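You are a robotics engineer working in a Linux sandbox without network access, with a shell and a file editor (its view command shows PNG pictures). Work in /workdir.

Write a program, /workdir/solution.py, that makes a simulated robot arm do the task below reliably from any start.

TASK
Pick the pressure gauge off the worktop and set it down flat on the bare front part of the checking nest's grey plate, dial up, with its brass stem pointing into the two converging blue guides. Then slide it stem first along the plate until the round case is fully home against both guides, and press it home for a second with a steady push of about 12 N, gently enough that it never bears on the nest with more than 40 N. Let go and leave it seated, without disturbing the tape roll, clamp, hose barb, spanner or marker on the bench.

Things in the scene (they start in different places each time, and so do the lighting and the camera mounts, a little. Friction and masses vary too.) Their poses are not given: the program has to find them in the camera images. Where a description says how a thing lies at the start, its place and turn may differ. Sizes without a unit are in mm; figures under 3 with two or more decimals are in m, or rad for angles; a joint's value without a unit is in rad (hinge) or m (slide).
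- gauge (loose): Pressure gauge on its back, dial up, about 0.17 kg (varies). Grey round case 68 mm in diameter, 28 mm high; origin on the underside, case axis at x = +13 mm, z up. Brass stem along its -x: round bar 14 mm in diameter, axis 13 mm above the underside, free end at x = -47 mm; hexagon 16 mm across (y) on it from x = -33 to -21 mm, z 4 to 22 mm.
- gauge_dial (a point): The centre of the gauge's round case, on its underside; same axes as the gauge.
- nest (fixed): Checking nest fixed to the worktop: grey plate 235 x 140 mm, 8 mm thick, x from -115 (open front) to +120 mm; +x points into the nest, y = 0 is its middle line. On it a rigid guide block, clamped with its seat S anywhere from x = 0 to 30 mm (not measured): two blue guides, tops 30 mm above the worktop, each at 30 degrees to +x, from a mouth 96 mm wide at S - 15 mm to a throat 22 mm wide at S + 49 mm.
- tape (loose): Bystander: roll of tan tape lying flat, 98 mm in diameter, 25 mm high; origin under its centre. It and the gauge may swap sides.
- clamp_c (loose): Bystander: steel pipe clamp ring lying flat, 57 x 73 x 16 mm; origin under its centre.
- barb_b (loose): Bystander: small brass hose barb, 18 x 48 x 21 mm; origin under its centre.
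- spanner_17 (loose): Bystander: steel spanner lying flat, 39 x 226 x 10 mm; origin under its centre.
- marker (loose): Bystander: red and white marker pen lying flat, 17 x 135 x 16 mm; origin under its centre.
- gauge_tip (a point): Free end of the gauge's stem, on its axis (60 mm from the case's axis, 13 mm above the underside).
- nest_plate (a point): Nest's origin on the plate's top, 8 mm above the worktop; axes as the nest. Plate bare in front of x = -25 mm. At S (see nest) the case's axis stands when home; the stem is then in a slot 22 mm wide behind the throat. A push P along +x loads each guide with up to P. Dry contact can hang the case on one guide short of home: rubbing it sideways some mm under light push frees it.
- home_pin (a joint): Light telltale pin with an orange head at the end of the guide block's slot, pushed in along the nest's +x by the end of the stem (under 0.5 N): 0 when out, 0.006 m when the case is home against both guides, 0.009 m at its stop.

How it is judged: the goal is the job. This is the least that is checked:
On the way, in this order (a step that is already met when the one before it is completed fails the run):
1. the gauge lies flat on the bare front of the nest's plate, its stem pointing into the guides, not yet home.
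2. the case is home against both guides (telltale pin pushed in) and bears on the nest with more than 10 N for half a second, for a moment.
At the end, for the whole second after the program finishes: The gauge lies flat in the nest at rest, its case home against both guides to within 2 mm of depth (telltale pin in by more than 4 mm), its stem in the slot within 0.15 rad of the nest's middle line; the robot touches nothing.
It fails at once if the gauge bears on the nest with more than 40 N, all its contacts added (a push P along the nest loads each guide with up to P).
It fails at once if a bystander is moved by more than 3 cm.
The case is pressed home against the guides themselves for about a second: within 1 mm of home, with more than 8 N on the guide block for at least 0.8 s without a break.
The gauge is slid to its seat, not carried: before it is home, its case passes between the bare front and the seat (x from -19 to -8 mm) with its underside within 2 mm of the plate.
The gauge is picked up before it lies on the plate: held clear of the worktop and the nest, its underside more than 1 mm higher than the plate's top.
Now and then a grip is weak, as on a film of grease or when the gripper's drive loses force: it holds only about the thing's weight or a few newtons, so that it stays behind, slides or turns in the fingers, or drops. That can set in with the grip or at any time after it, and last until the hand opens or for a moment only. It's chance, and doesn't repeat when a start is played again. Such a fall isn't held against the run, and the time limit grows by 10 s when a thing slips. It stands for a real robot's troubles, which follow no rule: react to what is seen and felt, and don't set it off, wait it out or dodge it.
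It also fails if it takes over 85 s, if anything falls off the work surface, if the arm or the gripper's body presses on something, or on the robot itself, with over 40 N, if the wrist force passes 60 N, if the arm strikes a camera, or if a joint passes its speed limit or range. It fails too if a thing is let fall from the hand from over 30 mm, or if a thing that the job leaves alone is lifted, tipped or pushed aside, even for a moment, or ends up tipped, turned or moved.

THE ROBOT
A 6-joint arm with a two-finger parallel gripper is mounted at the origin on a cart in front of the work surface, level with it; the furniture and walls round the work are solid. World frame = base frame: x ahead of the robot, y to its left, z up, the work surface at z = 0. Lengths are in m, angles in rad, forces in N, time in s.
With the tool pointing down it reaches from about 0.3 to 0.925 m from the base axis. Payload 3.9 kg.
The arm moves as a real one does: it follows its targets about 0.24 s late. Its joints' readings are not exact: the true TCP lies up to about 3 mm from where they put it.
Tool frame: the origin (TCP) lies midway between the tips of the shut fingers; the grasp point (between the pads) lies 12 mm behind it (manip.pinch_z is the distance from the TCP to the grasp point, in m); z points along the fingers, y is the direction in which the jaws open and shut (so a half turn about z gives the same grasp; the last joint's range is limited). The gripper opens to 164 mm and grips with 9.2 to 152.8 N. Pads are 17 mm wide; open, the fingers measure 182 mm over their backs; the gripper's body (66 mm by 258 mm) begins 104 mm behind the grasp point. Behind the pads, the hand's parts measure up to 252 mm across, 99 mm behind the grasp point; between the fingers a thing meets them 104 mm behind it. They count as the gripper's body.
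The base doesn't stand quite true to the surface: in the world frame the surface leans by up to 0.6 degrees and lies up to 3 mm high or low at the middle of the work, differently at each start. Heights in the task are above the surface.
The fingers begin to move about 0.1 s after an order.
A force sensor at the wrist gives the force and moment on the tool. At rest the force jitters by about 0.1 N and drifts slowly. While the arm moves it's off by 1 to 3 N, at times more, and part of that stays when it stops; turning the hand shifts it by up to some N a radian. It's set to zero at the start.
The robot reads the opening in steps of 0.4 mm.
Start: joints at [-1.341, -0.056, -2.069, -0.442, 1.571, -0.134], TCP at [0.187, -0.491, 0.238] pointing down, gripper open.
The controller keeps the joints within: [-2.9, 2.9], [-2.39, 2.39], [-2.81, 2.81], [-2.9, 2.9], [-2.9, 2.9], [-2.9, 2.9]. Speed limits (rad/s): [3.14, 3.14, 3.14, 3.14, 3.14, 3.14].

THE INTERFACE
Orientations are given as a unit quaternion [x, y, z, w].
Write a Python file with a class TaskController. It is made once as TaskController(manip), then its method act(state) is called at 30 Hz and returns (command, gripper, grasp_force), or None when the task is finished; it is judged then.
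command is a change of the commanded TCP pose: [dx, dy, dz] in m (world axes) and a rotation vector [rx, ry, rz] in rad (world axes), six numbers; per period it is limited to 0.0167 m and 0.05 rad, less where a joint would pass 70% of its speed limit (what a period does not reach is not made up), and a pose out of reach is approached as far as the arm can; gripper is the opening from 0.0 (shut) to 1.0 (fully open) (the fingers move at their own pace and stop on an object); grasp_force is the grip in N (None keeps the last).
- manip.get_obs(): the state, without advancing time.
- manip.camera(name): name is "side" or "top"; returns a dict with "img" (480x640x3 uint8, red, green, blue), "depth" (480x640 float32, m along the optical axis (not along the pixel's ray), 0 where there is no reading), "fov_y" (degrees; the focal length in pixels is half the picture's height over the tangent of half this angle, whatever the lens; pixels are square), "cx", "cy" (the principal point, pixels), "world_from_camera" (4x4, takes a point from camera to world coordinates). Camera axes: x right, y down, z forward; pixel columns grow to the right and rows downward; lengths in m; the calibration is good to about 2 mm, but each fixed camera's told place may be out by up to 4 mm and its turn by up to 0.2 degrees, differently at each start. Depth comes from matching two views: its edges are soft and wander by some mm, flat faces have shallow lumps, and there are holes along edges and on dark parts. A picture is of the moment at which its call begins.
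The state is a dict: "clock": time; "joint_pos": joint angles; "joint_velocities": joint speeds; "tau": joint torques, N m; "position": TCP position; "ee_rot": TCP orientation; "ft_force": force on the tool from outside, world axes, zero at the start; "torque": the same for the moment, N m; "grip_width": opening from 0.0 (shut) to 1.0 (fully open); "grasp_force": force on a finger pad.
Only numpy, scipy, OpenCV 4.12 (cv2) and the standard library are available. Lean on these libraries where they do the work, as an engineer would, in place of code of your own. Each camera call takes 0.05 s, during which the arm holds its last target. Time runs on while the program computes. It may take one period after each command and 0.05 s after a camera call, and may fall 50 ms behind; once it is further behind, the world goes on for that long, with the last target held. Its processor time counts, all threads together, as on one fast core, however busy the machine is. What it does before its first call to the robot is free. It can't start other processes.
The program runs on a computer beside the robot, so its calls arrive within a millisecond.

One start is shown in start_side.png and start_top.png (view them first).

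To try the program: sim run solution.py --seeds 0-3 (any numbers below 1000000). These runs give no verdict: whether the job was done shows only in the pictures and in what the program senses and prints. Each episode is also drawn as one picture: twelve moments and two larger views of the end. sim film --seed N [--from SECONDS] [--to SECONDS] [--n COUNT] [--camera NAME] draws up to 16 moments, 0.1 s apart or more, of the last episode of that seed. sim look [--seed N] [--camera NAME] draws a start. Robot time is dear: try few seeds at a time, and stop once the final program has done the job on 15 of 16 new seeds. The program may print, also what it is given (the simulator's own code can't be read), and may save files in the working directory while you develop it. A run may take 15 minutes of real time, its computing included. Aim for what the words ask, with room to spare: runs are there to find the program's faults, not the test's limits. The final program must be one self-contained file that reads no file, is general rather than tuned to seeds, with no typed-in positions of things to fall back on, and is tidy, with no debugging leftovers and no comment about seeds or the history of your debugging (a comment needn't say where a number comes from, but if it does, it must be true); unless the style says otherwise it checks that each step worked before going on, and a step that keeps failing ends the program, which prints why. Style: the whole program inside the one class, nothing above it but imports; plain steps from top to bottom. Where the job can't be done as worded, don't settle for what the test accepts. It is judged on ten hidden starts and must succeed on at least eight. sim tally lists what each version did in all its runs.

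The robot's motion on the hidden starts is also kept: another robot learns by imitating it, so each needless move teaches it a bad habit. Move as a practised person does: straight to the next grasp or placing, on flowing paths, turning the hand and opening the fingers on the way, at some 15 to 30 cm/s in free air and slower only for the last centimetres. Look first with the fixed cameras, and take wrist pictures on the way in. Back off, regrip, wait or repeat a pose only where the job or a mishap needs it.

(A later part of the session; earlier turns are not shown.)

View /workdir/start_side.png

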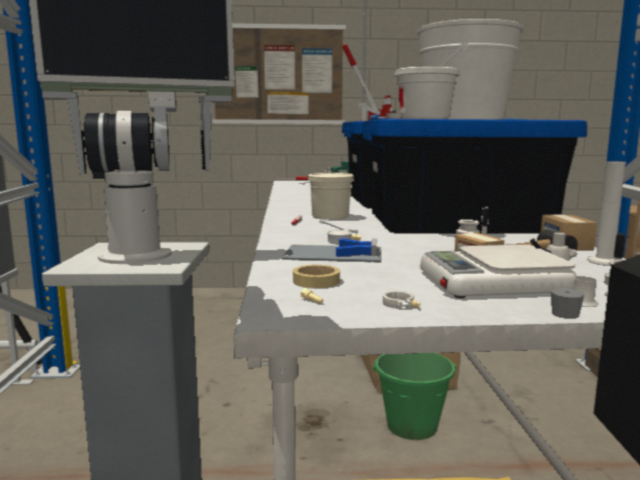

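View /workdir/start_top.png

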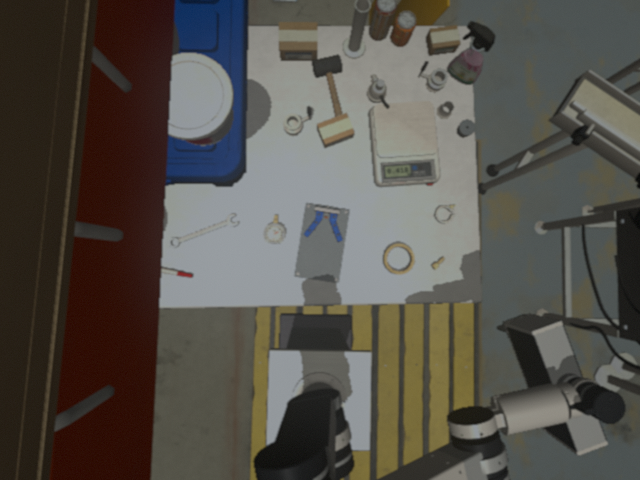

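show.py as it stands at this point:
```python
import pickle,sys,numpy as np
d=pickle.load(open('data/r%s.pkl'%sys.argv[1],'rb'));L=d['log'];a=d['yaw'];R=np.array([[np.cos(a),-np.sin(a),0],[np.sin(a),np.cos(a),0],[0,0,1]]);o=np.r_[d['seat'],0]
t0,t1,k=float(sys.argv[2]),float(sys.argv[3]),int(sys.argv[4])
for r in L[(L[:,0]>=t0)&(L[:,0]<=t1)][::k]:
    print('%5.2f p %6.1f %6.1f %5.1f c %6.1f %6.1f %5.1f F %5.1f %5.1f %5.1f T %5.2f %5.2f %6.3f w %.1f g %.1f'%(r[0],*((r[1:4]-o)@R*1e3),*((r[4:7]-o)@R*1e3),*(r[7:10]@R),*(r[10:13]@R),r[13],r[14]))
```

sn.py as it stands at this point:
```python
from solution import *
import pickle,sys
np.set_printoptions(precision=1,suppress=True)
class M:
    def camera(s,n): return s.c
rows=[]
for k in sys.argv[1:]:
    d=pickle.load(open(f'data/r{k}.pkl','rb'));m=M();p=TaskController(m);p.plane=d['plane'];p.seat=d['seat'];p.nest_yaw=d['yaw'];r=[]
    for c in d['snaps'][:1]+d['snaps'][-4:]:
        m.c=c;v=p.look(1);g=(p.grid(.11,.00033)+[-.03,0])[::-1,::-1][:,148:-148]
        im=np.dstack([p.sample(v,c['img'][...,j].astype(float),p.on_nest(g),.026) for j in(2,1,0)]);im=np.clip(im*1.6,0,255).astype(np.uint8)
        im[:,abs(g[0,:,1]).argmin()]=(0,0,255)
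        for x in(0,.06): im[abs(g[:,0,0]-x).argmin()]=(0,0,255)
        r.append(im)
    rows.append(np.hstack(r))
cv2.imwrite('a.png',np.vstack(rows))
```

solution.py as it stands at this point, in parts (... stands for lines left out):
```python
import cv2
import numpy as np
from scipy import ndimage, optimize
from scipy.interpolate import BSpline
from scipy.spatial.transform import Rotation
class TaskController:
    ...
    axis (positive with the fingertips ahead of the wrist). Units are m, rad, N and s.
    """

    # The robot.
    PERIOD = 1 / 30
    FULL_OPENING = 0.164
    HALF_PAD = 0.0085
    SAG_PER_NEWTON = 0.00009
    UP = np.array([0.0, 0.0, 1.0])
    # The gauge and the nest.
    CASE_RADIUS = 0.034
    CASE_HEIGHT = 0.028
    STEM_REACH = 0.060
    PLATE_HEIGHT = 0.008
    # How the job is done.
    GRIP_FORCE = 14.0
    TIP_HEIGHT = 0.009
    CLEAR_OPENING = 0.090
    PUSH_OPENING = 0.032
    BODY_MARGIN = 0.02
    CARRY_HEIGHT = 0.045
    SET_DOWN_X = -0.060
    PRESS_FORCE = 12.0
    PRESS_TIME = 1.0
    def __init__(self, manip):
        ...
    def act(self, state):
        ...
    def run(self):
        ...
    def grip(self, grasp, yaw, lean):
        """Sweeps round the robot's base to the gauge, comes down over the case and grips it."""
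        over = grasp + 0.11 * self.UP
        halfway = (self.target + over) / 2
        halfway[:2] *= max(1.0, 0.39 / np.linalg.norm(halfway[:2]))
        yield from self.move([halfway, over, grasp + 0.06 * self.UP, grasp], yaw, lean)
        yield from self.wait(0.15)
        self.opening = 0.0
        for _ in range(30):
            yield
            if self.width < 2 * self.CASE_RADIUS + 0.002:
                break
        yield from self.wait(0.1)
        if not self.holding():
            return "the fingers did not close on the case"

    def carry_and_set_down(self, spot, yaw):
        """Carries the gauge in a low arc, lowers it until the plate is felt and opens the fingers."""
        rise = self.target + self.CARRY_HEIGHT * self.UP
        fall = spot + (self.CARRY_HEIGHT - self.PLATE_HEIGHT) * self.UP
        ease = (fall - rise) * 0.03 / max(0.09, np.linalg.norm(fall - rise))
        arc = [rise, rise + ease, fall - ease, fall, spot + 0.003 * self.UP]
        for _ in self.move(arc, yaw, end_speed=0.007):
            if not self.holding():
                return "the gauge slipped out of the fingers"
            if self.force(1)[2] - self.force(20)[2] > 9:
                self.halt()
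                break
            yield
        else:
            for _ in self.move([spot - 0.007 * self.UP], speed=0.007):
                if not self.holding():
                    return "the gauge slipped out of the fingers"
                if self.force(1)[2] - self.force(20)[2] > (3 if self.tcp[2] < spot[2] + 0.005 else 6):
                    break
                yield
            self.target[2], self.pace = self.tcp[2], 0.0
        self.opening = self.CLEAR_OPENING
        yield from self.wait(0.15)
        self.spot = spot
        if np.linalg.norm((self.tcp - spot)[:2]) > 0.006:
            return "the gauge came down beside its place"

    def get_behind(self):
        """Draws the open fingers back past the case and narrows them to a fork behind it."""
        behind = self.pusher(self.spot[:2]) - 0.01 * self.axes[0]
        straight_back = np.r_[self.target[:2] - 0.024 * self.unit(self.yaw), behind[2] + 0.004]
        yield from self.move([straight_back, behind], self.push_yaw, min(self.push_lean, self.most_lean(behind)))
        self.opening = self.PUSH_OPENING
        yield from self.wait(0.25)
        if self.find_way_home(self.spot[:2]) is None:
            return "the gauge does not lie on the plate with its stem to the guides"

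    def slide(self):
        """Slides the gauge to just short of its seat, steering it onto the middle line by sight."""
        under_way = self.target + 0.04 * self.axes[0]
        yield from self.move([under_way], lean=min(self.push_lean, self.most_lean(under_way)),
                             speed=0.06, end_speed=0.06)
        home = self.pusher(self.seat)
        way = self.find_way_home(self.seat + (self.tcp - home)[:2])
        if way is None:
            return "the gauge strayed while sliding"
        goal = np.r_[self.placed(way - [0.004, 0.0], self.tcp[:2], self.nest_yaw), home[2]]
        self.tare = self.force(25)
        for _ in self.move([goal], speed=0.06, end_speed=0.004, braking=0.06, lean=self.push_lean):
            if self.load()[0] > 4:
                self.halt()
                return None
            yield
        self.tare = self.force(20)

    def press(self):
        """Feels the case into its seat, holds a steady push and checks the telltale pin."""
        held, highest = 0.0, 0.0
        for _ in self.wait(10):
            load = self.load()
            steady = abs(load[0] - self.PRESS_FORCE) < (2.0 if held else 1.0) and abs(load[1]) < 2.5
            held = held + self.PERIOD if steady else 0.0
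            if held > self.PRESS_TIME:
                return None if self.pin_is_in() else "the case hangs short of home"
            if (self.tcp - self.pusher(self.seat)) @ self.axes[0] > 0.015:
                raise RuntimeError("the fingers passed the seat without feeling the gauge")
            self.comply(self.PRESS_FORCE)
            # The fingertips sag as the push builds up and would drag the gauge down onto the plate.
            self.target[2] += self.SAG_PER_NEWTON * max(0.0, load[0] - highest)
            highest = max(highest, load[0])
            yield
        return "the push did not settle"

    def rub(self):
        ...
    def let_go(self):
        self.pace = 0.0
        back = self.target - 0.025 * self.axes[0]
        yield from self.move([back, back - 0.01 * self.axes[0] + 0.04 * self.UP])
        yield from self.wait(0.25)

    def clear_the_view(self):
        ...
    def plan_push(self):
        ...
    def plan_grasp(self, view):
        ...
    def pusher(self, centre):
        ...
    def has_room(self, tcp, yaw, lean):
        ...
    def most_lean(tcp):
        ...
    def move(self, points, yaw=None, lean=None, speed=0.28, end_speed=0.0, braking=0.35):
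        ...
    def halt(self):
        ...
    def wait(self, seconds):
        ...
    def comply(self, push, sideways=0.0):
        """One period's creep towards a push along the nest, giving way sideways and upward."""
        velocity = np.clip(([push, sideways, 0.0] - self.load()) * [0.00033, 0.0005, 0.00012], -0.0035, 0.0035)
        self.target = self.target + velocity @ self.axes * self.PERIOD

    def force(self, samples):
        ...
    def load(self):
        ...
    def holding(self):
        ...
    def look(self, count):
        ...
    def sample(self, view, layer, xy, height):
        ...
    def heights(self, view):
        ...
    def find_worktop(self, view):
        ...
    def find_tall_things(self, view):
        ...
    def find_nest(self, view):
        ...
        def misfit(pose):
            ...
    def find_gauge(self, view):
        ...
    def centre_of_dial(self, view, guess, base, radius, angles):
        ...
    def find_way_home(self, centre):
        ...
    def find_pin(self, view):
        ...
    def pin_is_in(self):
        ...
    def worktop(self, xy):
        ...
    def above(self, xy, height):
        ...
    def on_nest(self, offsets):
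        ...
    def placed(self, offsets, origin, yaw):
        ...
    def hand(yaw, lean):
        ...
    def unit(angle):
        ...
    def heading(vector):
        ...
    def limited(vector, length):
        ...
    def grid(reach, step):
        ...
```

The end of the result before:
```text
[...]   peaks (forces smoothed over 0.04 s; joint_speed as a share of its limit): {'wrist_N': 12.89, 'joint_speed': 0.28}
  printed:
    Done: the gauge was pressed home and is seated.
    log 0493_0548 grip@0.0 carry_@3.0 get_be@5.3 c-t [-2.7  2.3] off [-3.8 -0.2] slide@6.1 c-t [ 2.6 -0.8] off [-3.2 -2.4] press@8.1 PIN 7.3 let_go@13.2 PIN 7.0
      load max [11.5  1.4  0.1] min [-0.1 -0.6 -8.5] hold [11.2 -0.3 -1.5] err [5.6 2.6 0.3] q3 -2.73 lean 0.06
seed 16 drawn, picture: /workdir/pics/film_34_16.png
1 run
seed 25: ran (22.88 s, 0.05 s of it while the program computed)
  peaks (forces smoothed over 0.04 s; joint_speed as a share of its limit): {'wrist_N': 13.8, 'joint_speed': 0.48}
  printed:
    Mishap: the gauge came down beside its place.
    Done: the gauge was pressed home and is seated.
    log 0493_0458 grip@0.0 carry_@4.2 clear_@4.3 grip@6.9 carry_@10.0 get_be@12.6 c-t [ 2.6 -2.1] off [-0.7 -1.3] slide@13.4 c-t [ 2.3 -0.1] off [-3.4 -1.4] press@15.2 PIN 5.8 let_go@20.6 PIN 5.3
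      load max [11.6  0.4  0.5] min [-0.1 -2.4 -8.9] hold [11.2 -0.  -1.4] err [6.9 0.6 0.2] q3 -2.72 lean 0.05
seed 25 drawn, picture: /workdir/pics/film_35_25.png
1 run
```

```bash
cd /workdir; python3 show.py 0493_0458 3.6 4.7 2; python3 show.py 0493_0458 14.8 21 4; echo; python3 show.py 0647_0588 8.9 13.8 4; python3 sn.py 0493_0458 0493_0548
```

View /workdir/a.png

```text
 3.60 p  -38.5  200.7  26.1 c  -39.2  200.7   6.1 F   1.0   0.9  -0.3 T  0.00  0.00  0.010 w 89.9 g 0.0
 3.67 p  -38.6  200.8  19.6 c  -39.2  200.7   6.1 F  -0.6   0.2  -0.9 T -0.00 -0.03 -0.005 w 89.9 g 0.0
 3.73 p  -38.7  200.9  14.7 c  -39.2  200.7   6.1 F  -0.9   0.8  -0.3 T -0.01 -0.01 -0.008 w 89.9 g 0.0
 3.80 p  -38.8  200.9  11.5 c  -39.2  200.7   6.1 F  -0.3   0.5  -1.0 T -0.02 -0.02 -0.009 w 89.9 g 0.0
 3.87 p  -38.9  200.8   9.5 c  -39.2  200.7   6.1 F  -0.4   0.5   0.2 T -0.02 -0.01 -0.017 w 89.9 g 0.0
 3.93 p  -38.9  200.8   8.3 c  -39.2  200.7   6.1 F  -0.4   0.2  -0.1 T -0.03 -0.02 -0.022 w 85.1 g 0.0
 4.00 p  -38.9  200.8   7.6 c  -39.2  200.7   6.1 F  -0.4   0.5  -0.2 T -0.02 -0.02 -0.009 w 76.4 g 0.0
 4.07 p  -38.8  200.8   7.2 c  -39.2  200.7   6.1 F  -3.3  -0.7   9.2 T -0.23  0.65 -0.006 w 67.6 g 13.8
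 4.13 p  -38.6  200.8   7.3 c  -39.2  200.7   6.1 F  -2.1  -0.6   8.5 T -0.21  0.65 -0.010 w 67.6 g 14.0
 4.20 p  -38.5  200.9   7.2 c  -38.6  200.9   7.2 F  -2.2  -0.7   9.6 T -0.25  0.76 -0.023 w 67.6 g 14.0
 4.27 p  -38.4  200.8   7.2 c  -38.6  200.9   7.2 F  -2.5  -0.3   9.5 T -0.22  0.76 -0.017 w 67.6 g 14.0
 4.33 p  -38.8  200.8   6.9 c  -38.6  200.9   9.5 F  -1.1  -0.2   0.8 T -0.01  0.04  0.009 w 72.8 g 0.0
 4.40 p  -39.3  200.6   6.6 c  -38.7  200.8  15.0 F  -0.1   0.2   0.3 T -0.01 -0.00  0.009 w 81.6 g 0.0
 4.47 p  -39.8  200.5   6.9 c  -39.1  200.7  21.4 F  -0.5   0.2  -0.2 T -0.03  0.02 -0.010 w 87.9 g 0.0
 4.53 p  -39.9  200.5   8.9 c  -39.7  200.4  27.8 F  -0.2   0.7  -0.5 T -0.01 -0.01 -0.007 w 89.5 g 0.0
 4.60 p  -39.7  200.5  12.7 c  -40.6  200.0  34.1 F  -0.2   0.1  -0.3 T -0.01 -0.03 -0.010 w 89.9 g 0.0
 4.67 p  -39.6  200.6  17.7 c  -41.8  199.5  40.4 F  -0.2  -0.1   0.2 T  0.00 -0.03  0.002 w 89.9 g 0.0
14.82 p  -52.3    0.0  15.7 c  -43.6    0.4  15.3 F  -0.3   0.5  -0.1 T -0.01  0.23 -0.010 w 31.8 g 0.3
14.95 p  -47.5    0.2  15.6 c  -40.9    0.4  15.2 F  -0.5   0.3   1.4 T -0.01  0.21 -0.015 w 31.8 g 0.3
15.08 p  -43.8    0.2  15.5 c  -39.3    0.4  15.2 F  -0.6   0.5   0.7 T -0.02  0.22 -0.013 w 31.8 g 0.3
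15.22 p  -41.2    0.3  15.4 c  -38.8    0.4  15.2 F  -0.8   0.0   1.1 T -0.01  0.22 -0.009 w 31.8 g 0.3
15.35 p  -39.8    0.4  15.4 c  -38.3    0.4  15.2 F  -0.9   0.4   0.9 T -0.02  0.22 -0.003 w 31.8 g 0.3
15.48 p  -38.9    0.4  15.4 c  -37.8    0.4  15.2 F  -0.5   0.1   1.0 T -0.00  0.23 -0.004 w 31.8 g 0.3
15.62 p  -38.3    0.4  15.4 c  -37.4    0.4  15.2 F  -1.0  -0.2   0.9 T -0.01  0.25 -0.010 w 31.8 g 0.3
15.75 p  -37.8    0.3  15.4 c  -36.9    0.4  15.2 F  -0.9   0.2   1.1 T -0.01  0.27 -0.013 w 31.8 g 0.3
15.88 p  -37.3    0.4  15.4 c  -36.4    0.4  15.2 F  -1.0   0.3   0.9 T -0.01  0.28  0.001 w 31.8 g 0.3
16.02 p  -36.8    0.3  15.4 c  -36.0    0.4  15.2 F  -1.0   0.2   0.4 T  0.00  0.27 -0.009 w 31.8 g 0.3
16.15 p  -36.4    0.2  15.4 c  -35.5    0.4  15.2 F  -0.8   0.4   0.4 T -0.00  0.28 -0.015 w 31.8 g 0.3
16.28 p  -35.9    0.3  15.4 c  -35.0    0.4  15.2 F  -1.0   0.3   0.4 T  0.01  0.27  0.001 w 31.8 g 0.3
16.42 p  -35.4    0.2  15.4 c  -34.6    0.4  15.2 F  -0.8   0.3   0.3 T  0.00  0.27  0.004 w 31.8 g 0.3
16.55 p  -35.0    0.3  15.4 c  -34.1    0.4  15.2 F  -1.2   0.2   0.5 T  0.00  0.26  0.001 w 31.8 g 0.3
16.68 p  -34.5    0.3  15.4 c  -33.6    0.4  15.2 F  -1.1   0.3   0.5 T -0.00  0.28  0.002 w 31.8 g 0.3
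16.82 p  -34.1    0.2  15.4 c  -33.2    0.4  15.2 F  -1.4  -0.1   0.8 T  0.01  0.27 -0.004 w 31.8 g 0.3
16.95 p  -33.5    0.2  15.4 c  -32.7    0.4  15.2 F  -0.9  -0.1   0.5 T  0.01  0.26 -0.007 w 31.8 g 0.3
17.08 p  -33.1    0.2  15.4 c  -32.2    0.4  15.2 F  -1.0   0.3   0.5 T  0.03  0.33 -0.004 w 31.8 g 0.5
17.22 p  -32.8    0.3  15.3 c  -31.8    0.4  15.3 F  -2.2   1.0   1.2 T  0.22  0.56  0.015 w 31.8 g 0.9
17.35 p  -32.3    0.3  15.3 c  -31.3    0.5  15.4 F  -2.8   1.9   1.8 T  0.43  0.75  0.051 w 31.8 g 1.4
17.48 p  -32.0    0.4  15.3 c  -30.9    0.6  15.5 F  -3.8   2.6   1.8 T  0.63  1.04  0.082 w 31.8 g 2.1
17.62 p  -31.8    0.5  15.2 c  -30.6    0.7  15.8 F  -7.1   1.7   4.1 T  0.46  1.83  0.075 w 31.8 g 3.2
17.75 p  -31.7    0.6  15.1 c  -30.4    0.8  16.1 F  -9.6   1.3   7.8 T  0.36  2.43  0.088 w 31.8 g 4.3
17.88 p  -31.6    0.6  15.1 c  -30.3    0.9  16.4 F -10.8   0.8   9.6 T  0.30  2.76  0.093 w 31.8 g 4.9
18.02 p  -31.7    0.6  15.2 c  -30.2    0.9  16.5 F -10.0   0.6   7.1 T  0.18  2.59  0.080 w 31.8 g 4.5
18.15 p  -31.7    0.6  15.2 c  -30.1    0.9  16.6 F  -9.1   0.2   5.1 T  0.10  2.44  0.082 w 31.8 g 4.2
18.28 p  -31.7    0.6  15.3 c  -29.9    0.9  16.6 F  -9.1   0.2   4.3 T  0.09  2.43  0.063 w 31.8 g 4.1
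18.42 p  -31.7    0.6  15.3 c  -29.8    0.9  16.7 F  -9.7   0.0   4.2 T  0.07  2.56  0.074 w 31.8 g 4.3
18.55 p  -31.7    0.6  15.3 c  -29.7    0.9  16.7 F -10.5  -0.0   4.6 T  0.09  2.73  0.072 w 31.8 g 4.6
18.68 p  -31.6    0.6  15.3 c  -29.6    0.9  16.8 F -10.9  -0.0   4.8 T  0.10  2.90  0.087 w 31.8 g 4.9
18.82 p  -31.6    0.6  15.3 c  -29.5    0.9  16.9 F -11.3   0.0   4.9 T  0.09  3.01  0.084 w 31.8 g 5.0
18.95 p  -31.6    0.6  15.3 c  -29.5    0.9  17.0 F -11.4   0.1   4.3 T  0.11  3.05  0.086 w 31.8 g 5.1
19.08 p  -31.6    0.6  15.3 c  -29.4    0.9  17.0 F -11.2   0.0   3.9 T  0.09  3.02  0.065 w 31.8 g 5.0
19.22 p  -31.6    0.6  15.3 c  -29.4    0.8  17.1 F -11.3   0.0   3.4 T  0.09  3.01  0.066 w 31.8 g 5.0
19.35 p  -31.6    0.6  15.4 c  -29.3    0.8  17.1 F -11.2  -0.0   3.2 T  0.10  3.04  0.084 w 31.8 g 5.0
19.48 p  -31.6    0.6  15.3 c  -29.3    0.8  17.2 F -11.3   0.1   2.9 T  0.10  3.07  0.082 w 31.8 g 5.1
19.62 p  -31.6    0.6  15.4 c  -29.2    0.8  17.2 F -11.6   0.1   2.9 T  0.10  3.11  0.077 w 31.8 g 5.1
19.75 p  -31.6    0.6  15.4 c  -29.2    0.8  17.2 F -11.7   0.2   2.6 T  0.10  3.13  0.084 w 31.8 g 5.2
19.88 p  -31.6    0.6  15.4 c  -29.1    0.8  17.3 F -11.7   0.3   2.4 T  0.12  3.13  0.083 w 31.8 g 5.2
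20.02 p  -31.6    0.6  15.4 c  -29.1    0.8  17.3 F -11.6   0.3   1.9 T  0.11  3.13  0.073 w 31.8 g 5.1
20.15 p  -31.6    0.6  15.4 c  -29.1    0.8  17.3 F -11.7   0.2   2.1 T  0.11  3.16  0.088 w 31.8 g 5.2
20.28 p  -31.6    0.6  15.4 c  -29.0    0.8  17.3 F -11.6   0.4   1.8 T  0.12  3.20  0.083 w 31.8 g 5.2
20.42 p  -31.6    0.6  15.4 c  -29.0    0.8  17.4 F -12.0   0.2   1.9 T  0.13  3.25  0.075 w 31.8 g 5.3
20.55 p  -31.6    0.6  15.4 c  -29.0    0.8  17.4 F -12.0   0.2   1.8 T  0.10  3.27  0.081 w 31.8 g 5.4
20.73 p  -31.6    0.6  15.4 c  -36.6    0.8  18.5 F -11.9   0.3   1.0 T  0.11  3.28  0.082 w 31.8 g 5.3
20.87 p  -32.2    0.7  16.7 c  -52.0    0.8  29.6 F  -0.4   0.2  -1.7 T  0.09  0.25  0.012 w 31.8 g 0.6
21.00 p  -39.6    0.6  22.5 c  -60.0    0.8  44.6 F   0.0   0.1   0.2 T -0.02  0.10  0.005 w 31.8 g 0.0

 8.90 p  -45.3   -4.7  19.6 c  -39.6   -5.4  19.1 F  -0.7   0.8   0.6 T  0.03  0.79  0.028 w 31.8 g 0.3
 9.03 p  -42.1   -5.2  19.5 c  -38.7   -5.5  19.1 F  -0.1   0.7   0.5 T  0.03  0.78  0.033 w 31.8 g 0.3
 9.17 p  -40.0   -5.5  19.5 c  -38.2   -5.5  19.1 F  -0.3   0.7   1.0 T  0.01  0.79  0.016 w 31.8 g 0.3
 9.30 p  -39.0   -5.6  19.4 c  -37.8   -5.5  19.2 F  -0.1   1.4   1.0 T  0.02  0.80  0.035 w 31.8 g 0.3
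 9.43 p  -38.3   -5.7  19.4 c  -37.3   -5.5  19.2 F  -0.4   1.2   1.0 T  0.01  0.82  0.031 w 31.8 g 0.4
 9.57 p  -37.8   -5.7  19.5 c  -36.8   -5.5  19.2 F  -0.3   1.0   1.1 T  0.01  0.83  0.013 w 31.8 g 0.4
 9.70 p  -37.3   -5.7  19.4 c  -36.4   -5.5  19.2 F  -0.3   1.1   1.2 T  0.00  0.82  0.033 w 31.8 g 0.4
 9.83 p  -36.8   -5.7  19.5 c  -35.9   -5.5  19.2 F  -0.6   1.0   1.0 T  0.00  0.83  0.019 w 31.8 g 0.4
 9.97 p  -36.4   -5.6  19.5 c  -35.4   -5.5  19.2 F  -0.8   1.0   0.5 T  0.01  0.85  0.025 w 31.8 g 0.4
10.10 p  -35.9   -5.7  19.5 c  -35.0   -5.5  19.2 F  -0.4   1.0   0.6 T  0.01  0.84  0.016 w 31.8 g 0.4
10.23 p  -35.5   -5.7  19.5 c  -34.5   -5.5  19.3 F  -0.4   0.8   0.8 T  0.01  0.84  0.016 w 31.8 g 0.4
10.37 p  -35.0   -5.6  19.5 c  -34.0   -5.5  19.3 F  -0.4   0.8   0.6 T  0.01  0.85  0.019 w 31.8 g 0.4
10.50 p  -34.5   -5.7  19.5 c  -33.6   -5.5  19.3 F  -0.1   1.0   0.7 T  0.00  0.85  0.022 w 31.8 g 0.4
10.63 p  -34.1   -5.7  19.5 c  -33.1   -5.5  19.3 F  -0.1   1.0   0.3 T  0.02  0.85  0.029 w 31.8 g 0.4
10.77 p  -33.6   -5.7  19.6 c  -32.6   -5.5  19.3 F  -0.3   0.9   0.4 T  0.01  0.85  0.029 w 31.8 g 0.4
10.90 p  -33.1   -5.8  19.6 c  -32.2   -5.5  19.3 F  -0.6   0.7   0.9 T -0.07  0.99 -0.006 w 31.8 g 0.6
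11.03 p  -32.7   -5.9  19.5 c  -31.7   -5.6  19.3 F  -1.1   0.4   0.9 T -0.16  1.09 -0.035 w 31.8 g 0.8
11.17 p  -32.2   -5.9  19.5 c  -31.2   -5.6  19.3 F  -1.5  -0.2   0.7 T -0.27  1.19 -0.073 w 31.8 g 1.0
11.30 p  -31.9   -6.0  19.4 c  -30.8   -5.7  19.5 F  -3.7  -0.3   1.3 T -0.32  1.61 -0.106 w 31.8 g 1.8
11.43 p  -31.7   -6.0  19.3 c  -30.5   -5.8  19.8 F  -6.5  -0.4   2.8 T -0.31  2.20 -0.104 w 31.8 g 2.9
11.57 p  -31.5   -6.1  19.2 c  -30.3   -5.9  20.0 F  -8.5  -0.2   4.8 T -0.26  2.59 -0.085 w 31.8 g 3.8
11.70 p  -31.4   -6.1  19.1 c  -30.2   -6.0  20.3 F -10.2   0.3   6.6 T -0.13  2.83 -0.042 w 31.8 g 4.6
11.83 p  -31.3   -6.1  19.1 c  -30.1   -6.0  20.5 F -10.9   0.4   6.7 T -0.09  3.00 -0.032 w 31.8 g 4.8
11.97 p  -31.3   -6.0  19.2 c  -30.0   -6.1  20.6 F -10.7   0.2   6.0 T -0.10  3.05 -0.042 w 31.8 g 4.8
12.10 p  -31.3   -6.1  19.2 c  -30.0   -6.1  20.7 F -10.7   0.4   5.3 T -0.09  3.10 -0.025 w 31.8 g 4.8
12.23 p  -31.3   -6.1  19.2 c  -29.9   -6.2  20.7 F -10.9   0.4   5.1 T -0.09  3.13 -0.032 w 31.8 g 4.8
12.37 p  -31.3   -6.1  19.3 c  -29.9   -6.2  20.8 F -11.0   0.4   4.9 T -0.08  3.18 -0.028 w 31.8 g 4.8
12.50 p  -31.3   -6.1  19.3 c  -29.8   -6.3  20.9 F -11.0   0.5   4.8 T -0.10  3.23 -0.026 w 31.8 g 4.9
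12.63 p  -31.3   -6.1  19.3 c  -29.8   -6.3  21.0 F -11.2   0.5   4.9 T -0.09  3.27 -0.029 w 31.8 g 4.9
12.77 p  -31.3   -6.1  19.3 c  -29.7   -6.3  21.1 F -11.3   0.4   4.6 T -0.08  3.31 -0.021 w 31.8 g 4.9
12.90 p  -31.3   -6.1  19.3 c  -29.7   -6.4  21.1 F -11.1   0.6   4.2 T -0.09  3.32 -0.021 w 31.8 g 4.9
13.03 p  -31.3   -6.1  19.4 c  -29.6   -6.4  21.2 F -11.2   0.5   4.0 T -0.10  3.34 -0.022 w 31.8 g 4.9
13.17 p  -31.3   -6.1  19.4 c  -29.6   -6.5  21.2 F -11.3   0.7   3.8 T -0.09  3.39 -0.026 w 31.8 g 5.0
13.30 p  -31.3   -6.1  19.4 c  -29.5   -6.5  21.3 F -11.4   0.6   3.7 T -0.08  3.42 -0.024 w 31.8 g 5.0
13.43 p  -31.3   -6.1  19.4 c  -29.5   -6.5  21.3 F -11.4   0.6   3.5 T -0.09  3.45 -0.020 w 31.8 g 5.0
13.57 p  -31.3   -6.1  19.4 c  -29.5   -6.6  21.4 F -11.3   0.5   3.3 T -0.09  3.46 -0.011 w 31.8 g 5.0
13.75 p  -31.3   -6.1  19.4 c  -34.1   -6.6  21.8 F -11.4   0.5   3.1 T -0.08  3.49 -0.030 w 31.8 g 5.0
```

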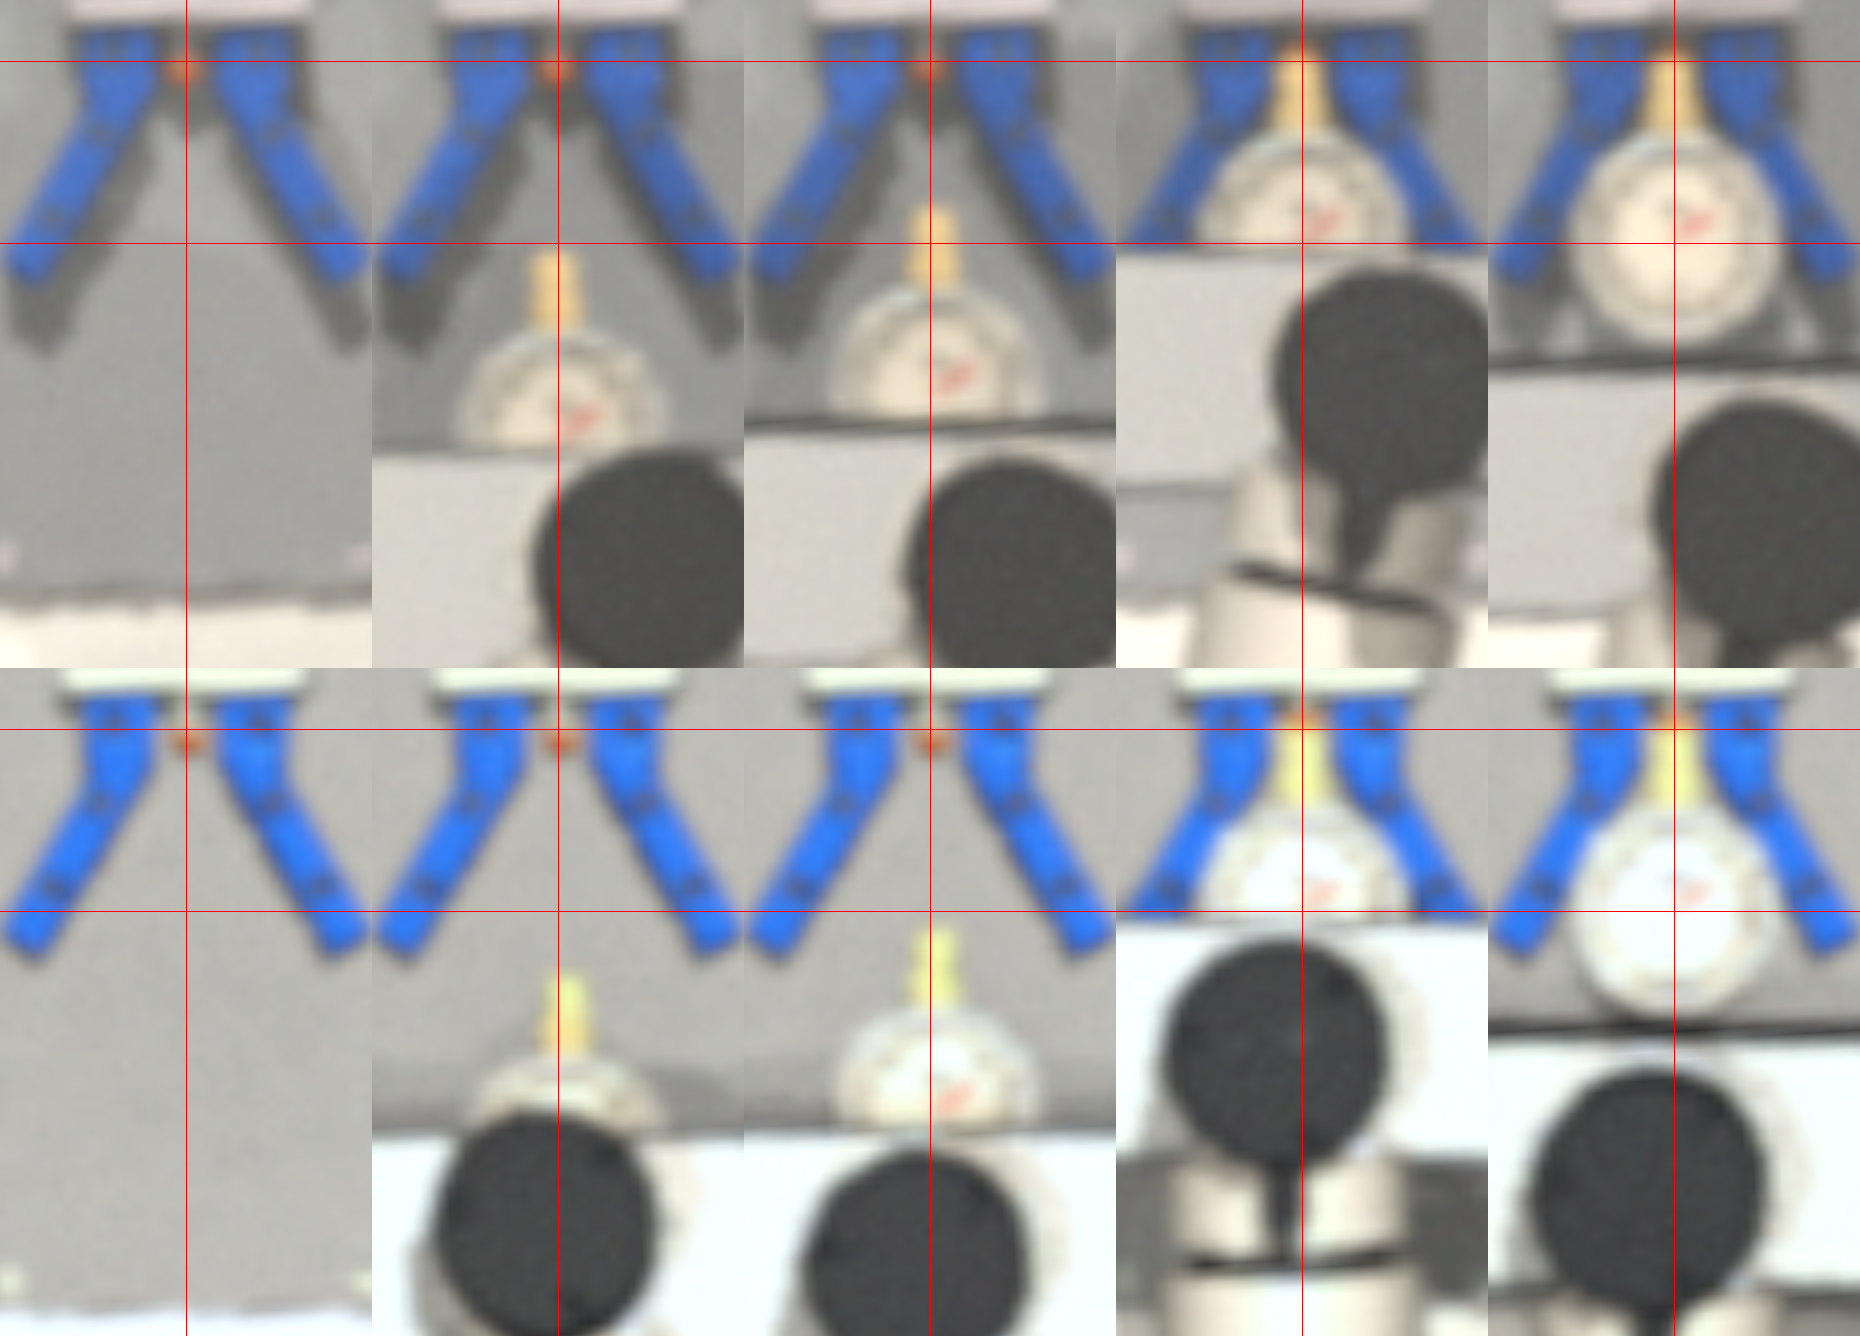

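```bash
cd /workdir; cat > ed.py <<'E'
s=open('solution.py').read()
def rep(a,b):
    global s
    assert s.count(a)==1,a
    s=s.replace(a,b)
def between(a,b,new):
    global s
    i=s.index(a);j=s.index(b,i);s=s[:i]+new+s[j:]
def save():
    open('solution.py','w').write(s);open('dev.py','w').write(s+open('wrap.txt').read())
E
python3 - <<'E'
from ed import *
rep("            if self.force(1)[2] - self.force(20)[2] > 9:","            sinking = self.target[2] < self.tcp[2] - 0.004\n            if sinking and self.force(1)[2] - self.force(20)[2] > 9:")
rep("yield from self.wait(0.15)\n        self.opening = 0.0","yield from self.wait(0.2)\n        self.opening = 0.0")
rep("    SAG_PER_NEWTON = 0.00009\n","")
between("            # The fingertips sag","            yield\n","")
rep("held, highest = 0.0, 0.0","held, start = 0.0, self.target")
rep("(self.tcp - self.pusher(self.seat)) @ self.axes[0] > 0.015","(self.tcp - start) @ self.axes[0] > 0.02")
rep("way - [0.004, 0.0]","way - [0.002, 0.0]")
rep("- 0.01 * self.axes[0]\n        straight","- 0.008 * self.axes[0]\n        straight")
between("        velocity = np.clip(","        self.target = self.target + vel",'''        load = self.load()
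        top_speed = 0.004 if load[0] < 1.5 else 0.002
        velocity = np.clip(([push, sideways, 0.0] - load) * [0.0006, 0.0005, 0.00015], -top_speed, top_speed)
        # The fingertips sag as the push builds up; climbing keeps them from dragging the gauge onto the plate.
        velocity[2] += 0.5 * velocity[0]
''')
save()
E
sim run dev.py --seeds 18-25 | grep -v -e drawn -e printed
```

```text
seed 18: ran (18.6 s)
  peaks (forces smoothed over 0.04 s; joint_speed as a share of its limit): {'wrist_N': 12.42, 'joint_speed': 0.54}
    Mishap: the gauge slipped out of the fingers.
    Done: the gauge was pressed home and is seated.
    log 0616_0598 grip@0.0 carry_@3.1 clear_@3.6 grip@5.2 carry_@7.5 get_be@10.7 c-t [0.3 1.3] off [-0.9  5.1] slide@11.5 c-t [0.6 0.9] off [-1.2  5.1] press@13.7 PIN 7.3 let_go@16.3 PIN 6.3
      load max [12.6  0.4  1.3] min [ 0.2 -1.2 -0.1] hold [12.3  0.2  0.2] err [ 3.5 -4.9  1.3] q3 -2.66 lean 0.42
seed 19: ran (13.78 s)
  peaks (forces smoothed over 0.04 s; joint_speed as a share of its limit): {'wrist_N': 12.85, 'joint_speed': 0.53}
    Done: the gauge was pressed home and is seated.
    log 0617_0566 grip@0.0 carry_@3.4 get_be@5.7 c-t [1.8 0.1] off [1.4 5.1] slide@6.6 c-t [1.5 0. ] off [-0.7  5.1] press@8.4 PIN 7.5 let_go@11.5 PIN 6.5
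      load max [12.5  1.6  1.2] min [-0.4 -0.5  0. ] hold [12.2  0.6  0.5] err [ 2.5 -5.9  1.4] q3 -2.58 lean 0.22
seed 20: ran (18.67 s)
  peaks (forces smoothed over 0.04 s; joint_speed as a share of its limit): {'wrist_N': 12.57, 'joint_speed': 0.46}
    Mishap: the gauge slipped out of the fingers.
    Done: the gauge was pressed home and is seated.
    log 0512_0506 grip@0.0 carry_@3.7 clear_@4.1 grip@5.8 carry_@8.2 get_be@10.4 c-t [ 1.  -0.3] off [ 3.  -4.7] slide@11.2 c-t [0.5 1.2] off [-3.2 -5.2] press@13.1 PIN 7.0 let_go@16.4 PIN 6.5
      load max [12.2  1.9  1.3] min [ 0.  -0.5 -0.5] hold [12.   0.9 -0.4] err [5.7 3.2 2.4] q3 -2.71 lean 0.06
seed 21: ran (14.72 s)
  peaks (forces smoothed over 0.04 s; joint_speed as a share of its limit): {'wrist_N': 12.42, 'joint_speed': 0.34}
    Done: the gauge was pressed home and is seated.
    log 0610_0530 grip@0.0 carry_@4.4 get_be@6.5 c-t [ 3.3 -0.2] off [-1.3  4.4] slide@7.3 c-t [ 1.8 -0.5] off [0.9 3.9] press@9.2 PIN 7.0 let_go@12.4 PIN 6.5
      load max [12.3  1.8  0.6] min [-0.2 -0.8 -0.8] hold [12.   0.3 -0.6] err [ 1.7 -5.   2.3] q3 -2.56 lean 0.12
seed 22: ran (13.78 s)
  peaks (forces smoothed over 0.04 s; joint_speed as a share of its limit): {'wrist_N': 12.78, 'joint_speed': 0.38}
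    Done: the gauge was pressed home and is seated.
    log 0629_0557 grip@0.0 carry_@3.2 get_be@5.7 c-t [1.1 1.2] off [ 0.  -0.2] slide@6.5 c-t [0.4 2.2] off [-3.8 -0.7] press@8.4 PIN 7.3 let_go@11.5 PIN 5.3
      load max [12.2  0.5  0.8] min [ 0.2 -2.2 -0.9] hold [12.  -0.1 -0.7] err [5.7 0.4 1.8] q3 -2.53 lean 0.13
seed 23: ran (19.2 s)
  peaks (forces smoothed over 0.04 s; joint_speed as a share of its limit): {'wrist_N': 12.87, 'joint_speed': 0.48}
    Mishap: the gauge slipped out of the fingers.
    Done: the gauge was pressed home and is seated.
    log 0604_0451 grip@0.0 carry_@3.9 clear_@4.3 grip@6.0 carry_@8.5 get_be@10.8 c-t [ 2.2 -1.4] off [ 3.1 -0.9] slide@11.6 c-t [ 1.4 -0.5] off [ 0.7 -1. ] press@13.6 PIN 6.3 let_go@16.9 PIN 5.8
      load max [12.2  0.6  1.2] min [-0.6 -2.8  0.1] hold [12.  -0.   0.6] err [2.1 1.2 1.7] q3 -2.64 lean 0.15
seed 24: ran (15.52 s)
  peaks (forces smoothed over 0.04 s; joint_speed as a share of its limit): {'wrist_N': 12.76, 'joint_speed': 0.23}
    Done: the gauge was pressed home and is seated.
    log 0504_0432 grip@0.0 carry_@4.7 get_be@7.3 c-t [ 2.5 -1. ] off [0.7 6.2] slide@8.2 c-t [2.5 0.5] off [-5.2  5.3] press@10.2 PIN 8.3 let_go@13.2 PIN 7.8
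      load max [12.5  1.3  0.9] min [-0.1 -0.3 -0.6] hold [12.1  0.2 -0.4] err [ 7.  -7.1  1.9] q3 -2.71 lean 0.06
seed 25: ran (15.02 s)
  peaks (forces smoothed over 0.04 s; joint_speed as a share of its limit): {'wrist_N': 12.52, 'joint_speed': 0.48}
    Done: the gauge was pressed home and is seated.
    log 0493_0458 grip@0.0 carry_@4.2 get_be@6.8 c-t [ 2.9 -1.8] off [-0.6 -1.2] slide@7.7 c-t [ 2.  -0.4] off [-3.5 -2. ] press@9.3 PIN 5.5 let_go@12.7 PIN 5.3
      load max [12.3  0.3  1.3] min [-0.1 -0.3 -0.6] hold [12.   0.  -0.2] err [6.9 0.9 2.5] q3 -2.71 lean 0.05
8 run
```

```bash
cd /workdir; python3 show.py 0616_0598 2.9 3.9 2; echo; python3 show.py 0512_0506 3.5 4.4 2;echo; python3 show.py 0604_0451 3.7 4.5 2; echo; python3 show.py 0604_0451 8.3 11 3; sim film --seed 20 --from 3.2 --to 11.5 --n 16 --camera side
```

```text
 2.92 p -118.0 -450.1   6.3 c -118.4 -449.9   4.8 F   0.6  -0.7   0.2 T -0.00  0.00  0.020 w 85.1 g 0.0
 2.98 p -117.9 -450.2   6.0 c -118.4 -449.9   4.8 F   0.9  -1.3  -0.2 T -0.02 -0.06  0.002 w 76.4 g 0.0
 3.05 p -117.9 -450.2   5.8 c -118.4 -449.9   4.8 F  -0.9   0.2   4.9 T  0.18  0.27  0.021 w 67.6 g 13.8
 3.12 p -117.8 -450.2   5.8 c -118.4 -449.9   4.8 F  -0.3  -0.4   4.3 T  0.20  0.26  0.014 w 67.6 g 14.0
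 3.18 p -117.7 -450.3   5.8 c -118.4 -449.9   7.1 F  -0.6  -0.3   5.7 T  0.23  0.32  0.018 w 67.6 g 14.0
 3.25 p -117.8 -450.2   5.7 c -118.4 -449.8  12.5 F   0.6  -1.0   0.5 T -0.04 -0.06  0.012 w 67.6 g 7.8
 3.32 p -118.1 -450.0   5.7 c -118.3 -449.3  21.1 F   0.9  -1.2  -0.9 T -0.07 -0.09  0.011 w 67.6 g 6.9
 3.38 p -118.8 -449.6   7.0 c -118.2 -447.7  32.6 F   0.4  -0.9  -1.2 T -0.07 -0.04  0.014 w 67.6 g 6.9
 3.45 p -119.5 -449.0  10.6 c -117.9 -442.2  46.2 F   0.1  -0.5  -2.1 T -0.04 -0.01  0.015 w 67.6 g 6.9
 3.52 p -119.6 -448.9  17.1 c -116.8 -425.5  49.9 F   0.1  -1.6  -1.9 T -0.17 -0.02  0.019 w 67.6 g 6.9
 3.58 p -119.2 -447.4  26.1 c -115.6 -406.9  50.0 F   0.8  -2.8  -1.3 T -0.99 -0.36  0.036 w 66.4 g 2.4
 3.65 p -117.8 -442.2  35.3 c -115.6 -397.5  59.6 F   0.5  -3.1   1.7 T -0.27 -0.03  0.019 w 46.5 g 0.0
 3.72 p -116.2 -432.4  42.3 c -117.6 -397.2  69.0 F   0.4  -1.1   0.3 T -0.10 -0.05  0.008 w 26.7 g 0.0
 3.78 p -115.8 -420.6  48.2 c -121.1 -396.7  77.9 F   0.9   0.4  -1.2 T  0.19 -0.05  0.018 w 31.8 g 0.0
 3.85 p -116.1 -411.7  55.2 c -126.1 -396.1  86.1 F  -0.3   1.6   0.7 T  0.18 -0.05  0.035 w 40.6 g 0.0

 3.52 p  -61.8 -202.4  14.0 c  -62.2 -202.1  12.6 F  -0.5  -1.1   0.3 T -0.01  0.01 -0.020 w 76.4 g 0.0
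 3.58 p  -61.8 -202.3  13.8 c  -62.2 -202.1  12.6 F  -1.2  -1.8   1.8 T -0.00  0.18 -0.023 w 67.6 g 13.7
 3.65 p  -61.7 -202.4  13.7 c  -62.2 -202.1  12.6 F  -1.0  -0.7   4.1 T  0.17  0.22 -0.006 w 67.6 g 14.0
 3.72 p  -61.6 -202.4  13.7 c  -62.2 -202.1  15.0 F  -1.1  -0.5   5.8 T  0.26  0.31 -0.008 w 67.6 g 14.0
 3.78 p  -61.7 -202.4  13.6 c  -62.2 -202.0  20.4 F  -0.2  -1.1   0.6 T -0.04 -0.08 -0.007 w 67.6 g 4.4
 3.85 p  -62.0 -202.3  13.7 c  -62.2 -201.5  29.0 F  -0.4  -1.6  -0.1 T -0.11 -0.09 -0.021 w 68.0 g 3.7
 3.92 p  -62.8 -201.8  15.0 c  -62.3 -199.9  40.5 F   0.0  -1.4  -1.0 T -0.10 -0.07 -0.025 w 68.0 g 3.6
 3.98 p  -63.4 -201.5  18.7 c  -62.6 -194.4  54.0 F   0.1  -0.7  -1.7 T -0.05 -0.01 -0.009 w 67.6 g 3.6
 4.05 p  -63.4 -201.4  25.3 c  -63.5 -177.6  57.4 F   0.6  -1.0  -1.6 T -0.17 -0.03 -0.014 w 67.6 g 3.6
 4.12 p  -63.3 -199.7  34.1 c  -64.7 -168.1  66.2 F  -0.7  -3.4  -0.2 T -0.23  0.01 -0.018 w 52.1 g 0.0
 4.18 p  -62.7 -194.2  43.3 c  -66.8 -167.7  74.8 F   0.1  -2.3  -0.2 T -0.18 -0.04 -0.010 w 32.6 g 0.0
 4.25 p  -62.6 -186.4  51.9 c  -70.4 -167.1  82.9 F   0.8  -0.7   0.6 T  0.07 -0.06  0.002 w 37.4 g 0.0
 4.32 p  -63.6 -179.7  60.1 c  -75.4 -166.1  90.2 F  -0.5   0.9  -1.2 T  0.11 -0.04 -0.009 w 46.2 g 0.0
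 4.38 p  -65.5 -175.1  68.2 c  -81.5 -165.0  96.5 F  -0.0  -0.6   0.1 T  0.07 -0.05 -0.015 w 55.7 g 0.0

 3.72 p -123.9 -161.0   9.9 c -124.1 -161.1   8.9 F  -1.9   0.3   0.1 T  0.01 -0.01  0.035 w 71.6 g 0.0
 3.78 p -123.8 -161.1   9.8 c -124.1 -161.1   8.9 F  -2.7   0.6   3.2 T  0.06  0.29  0.038 w 67.6 g 14.0
 3.85 p -123.7 -161.1   9.8 c -124.1 -161.1   9.7 F  -3.0   0.5   5.2 T  0.13  0.44  0.044 w 67.6 g 14.0
 3.92 p -123.6 -161.1   9.7 c -124.1 -161.0  13.6 F  -1.1  -0.2   0.9 T -0.13 -0.21  0.036 w 67.6 g 14.0
 3.98 p -123.7 -161.1   9.7 c -124.1 -160.8  20.6 F  -0.4  -0.0   0.7 T -0.08 -0.27  0.023 w 67.6 g 14.0
 4.05 p -124.4 -160.8  10.1 c -123.8 -159.9  30.7 F  -1.3   0.1  -1.7 T -0.01 -0.04  0.027 w 67.6 g 14.0
 4.12 p -125.5 -160.4  12.4 c -123.1 -157.4  42.9 F  -1.9   1.0  -1.9 T  0.00  0.01  0.037 w 67.6 g 14.0
 4.18 p -125.6 -160.3  17.5 c -121.1 -150.6  52.9 F  -1.4   0.8  -2.2 T -0.04  0.02  0.031 w 67.6 g 14.0
 4.25 p -125.1 -159.8  25.1 c -117.7 -138.7  53.9 F  -1.9   0.1  -2.6 T -0.15  0.02  0.040 w 67.2 g 14.0
 4.32 p -123.8 -157.6  34.1 c -114.5 -126.6  58.9 F  -1.8  -1.7   1.2 T -0.17  0.01  0.043 w 54.5 g 0.0
 4.38 p -121.8 -152.4  41.7 c -116.3 -126.6  68.9 F  -2.5  -1.4   0.6 T -0.15 -0.00  0.020 w 34.6 g 0.0
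 4.45 p -119.9 -144.9  47.6 c -120.2 -126.5  78.3 F  -1.9   0.1  -1.1 T  0.05 -0.06  0.026 w 26.3 g 0.0

 8.30 p -127.4 -157.1  10.0 c -127.7 -156.5   8.9 F  -1.5   0.6   0.1 T  0.01 -0.00  0.028 w 80.8 g 0.0
 8.40 p -127.5 -156.9   9.7 c -127.7 -156.5   8.9 F  -2.3   0.8   3.5 T -0.09  0.19  0.041 w 67.6 g 13.7
 8.50 p -127.3 -156.9   9.7 c -127.7 -156.5   9.7 F  -2.2   0.7   4.4 T  0.07  0.37  0.009 w 67.6 g 14.0
 8.60 p -127.3 -156.9   9.6 c -127.7 -156.4  16.7 F  -2.5   0.3   5.1 T  0.02  0.42  0.010 w 67.6 g 14.0
 8.70 p -128.1 -156.5  10.0 c -127.3 -155.3  30.6 F  -1.3   0.5  -3.2 T  0.00  0.00  0.023 w 67.6 g 14.0
 8.80 p -129.3 -155.8  14.5 c -125.7 -150.0  49.0 F  -2.0  -0.4  -3.9 T -0.03  0.04  0.035 w 67.6 g 14.0
 8.90 p -128.6 -154.7  25.0 c -120.2 -132.9  53.9 F  -1.0  -0.4  -2.2 T -0.13  0.03  0.022 w 67.6 g 14.0
 9.00 p -126.3 -149.7  38.0 c -114.2 -114.1  53.8 F   0.4  -1.4  -1.2 T -0.22  0.03  0.031 w 67.6 g 14.0
 9.10 p -122.3 -138.4  46.4 c -108.3  -95.3  53.8 F  -0.4  -1.3   0.2 T -0.13  0.02  0.041 w 67.6 g 14.0
 9.20 p -117.6 -123.0  50.2 c -102.3  -76.4  53.7 F  -1.0   0.7  -0.4 T -0.06  0.01  0.022 w 67.6 g 14.0
 9.30 p -112.1 -105.6  52.0 c  -96.3  -57.6  53.7 F  -0.5  -0.9  -0.9 T -0.03  0.02  0.023 w 67.6 g 14.0
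 9.40 p -106.1  -87.5  53.2 c  -90.3  -38.8  53.6 F  -0.4  -0.0  -2.1 T -0.02 -0.01  0.026 w 67.6 g 14.0
 9.50 p -100.2  -69.1  53.5 c  -84.4  -20.1  53.6 F  -1.6  -0.0  -1.9 T -0.01 -0.01  0.022 w 67.6 g 14.0
 9.60 p  -94.3  -50.4  53.6 c  -79.8   -5.5  48.7 F  -1.1   2.3  -3.5 T -0.01 -0.01  0.033 w 67.6 g 14.0
 9.70 p  -88.4  -32.2  53.3 c  -78.4   -1.2  36.3 F  -1.3   2.7  -1.5 T  0.10 -0.04  0.013 w 67.6 g 14.0
 9.80 p  -84.1  -17.4  49.0 c  -78.1   -0.2  26.7 F   0.3   1.7  -1.0 T  0.18 -0.07  0.037 w 67.6 g 14.0
 9.90 p  -81.4   -8.3  41.1 c  -78.0   -0.0  20.9 F  -1.3   1.4  -0.8 T  0.13 -0.04  0.014 w 67.6 g 14.0
10.00 p  -79.7   -3.7  32.7 c  -78.0    0.0  19.3 F  -0.8   1.0  -2.9 T  0.07 -0.01  0.013 w 67.6 g 14.0
10.10 p  -78.1   -1.6  26.5 c  -78.0    0.0  18.6 F   0.5   1.2  -2.3 T  0.03 -0.05  0.035 w 67.6 g 14.0
10.20 p  -77.6   -0.8  22.8 c  -78.0    0.0  17.9 F  -0.5   0.9  -1.7 T  0.01 -0.02  0.025 w 67.6 g 14.0
10.30 p  -77.7   -0.4  20.6 c  -78.0    0.0  17.2 F  -0.7   0.3  -2.2 T -0.01  0.00  0.021 w 67.6 g 14.0
10.40 p  -77.7   -0.3  19.3 c  -78.0    0.0  16.5 F  -0.6   0.9  -1.9 T -0.02  0.00  0.027 w 67.6 g 14.0
10.50 p  -77.7   -0.2  18.3 c  -78.0    0.0  15.8 F  -0.7   1.1  -1.7 T -0.00 -0.01  0.018 w 67.6 g 14.0
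10.60 p  -77.8   -0.2  17.4 c  -78.0    0.0  15.1 F  -0.6   0.6  -1.8 T  0.01 -0.02  0.039 w 67.6 g 14.0
10.70 p  -77.3   -0.2  17.1 c  -78.0    0.0  17.1 F  -2.7   1.1   6.6 T -0.11  0.41 -0.003 w 67.6 g 14.0
10.80 p  -77.2   -0.3  16.9 c  -78.8    0.0  17.2 F  -1.3   0.4  -0.9 T -0.04  0.02  0.033 w 69.2 g 0.0
10.90 p  -77.8   -0.2  16.6 c  -85.7    0.0  18.1 F  -0.4   0.6  -0.2 T -0.02 -0.02  0.009 w 81.6 g 0.0
11.00 p  -79.8   -0.2  16.6 c  -99.1    0.0  19.0 F   0.7   0.5  -0.1 T -0.01 -0.12  0.017 w 89.1 g 0.0
picture: /workdir/pics/part_1_20.png
```

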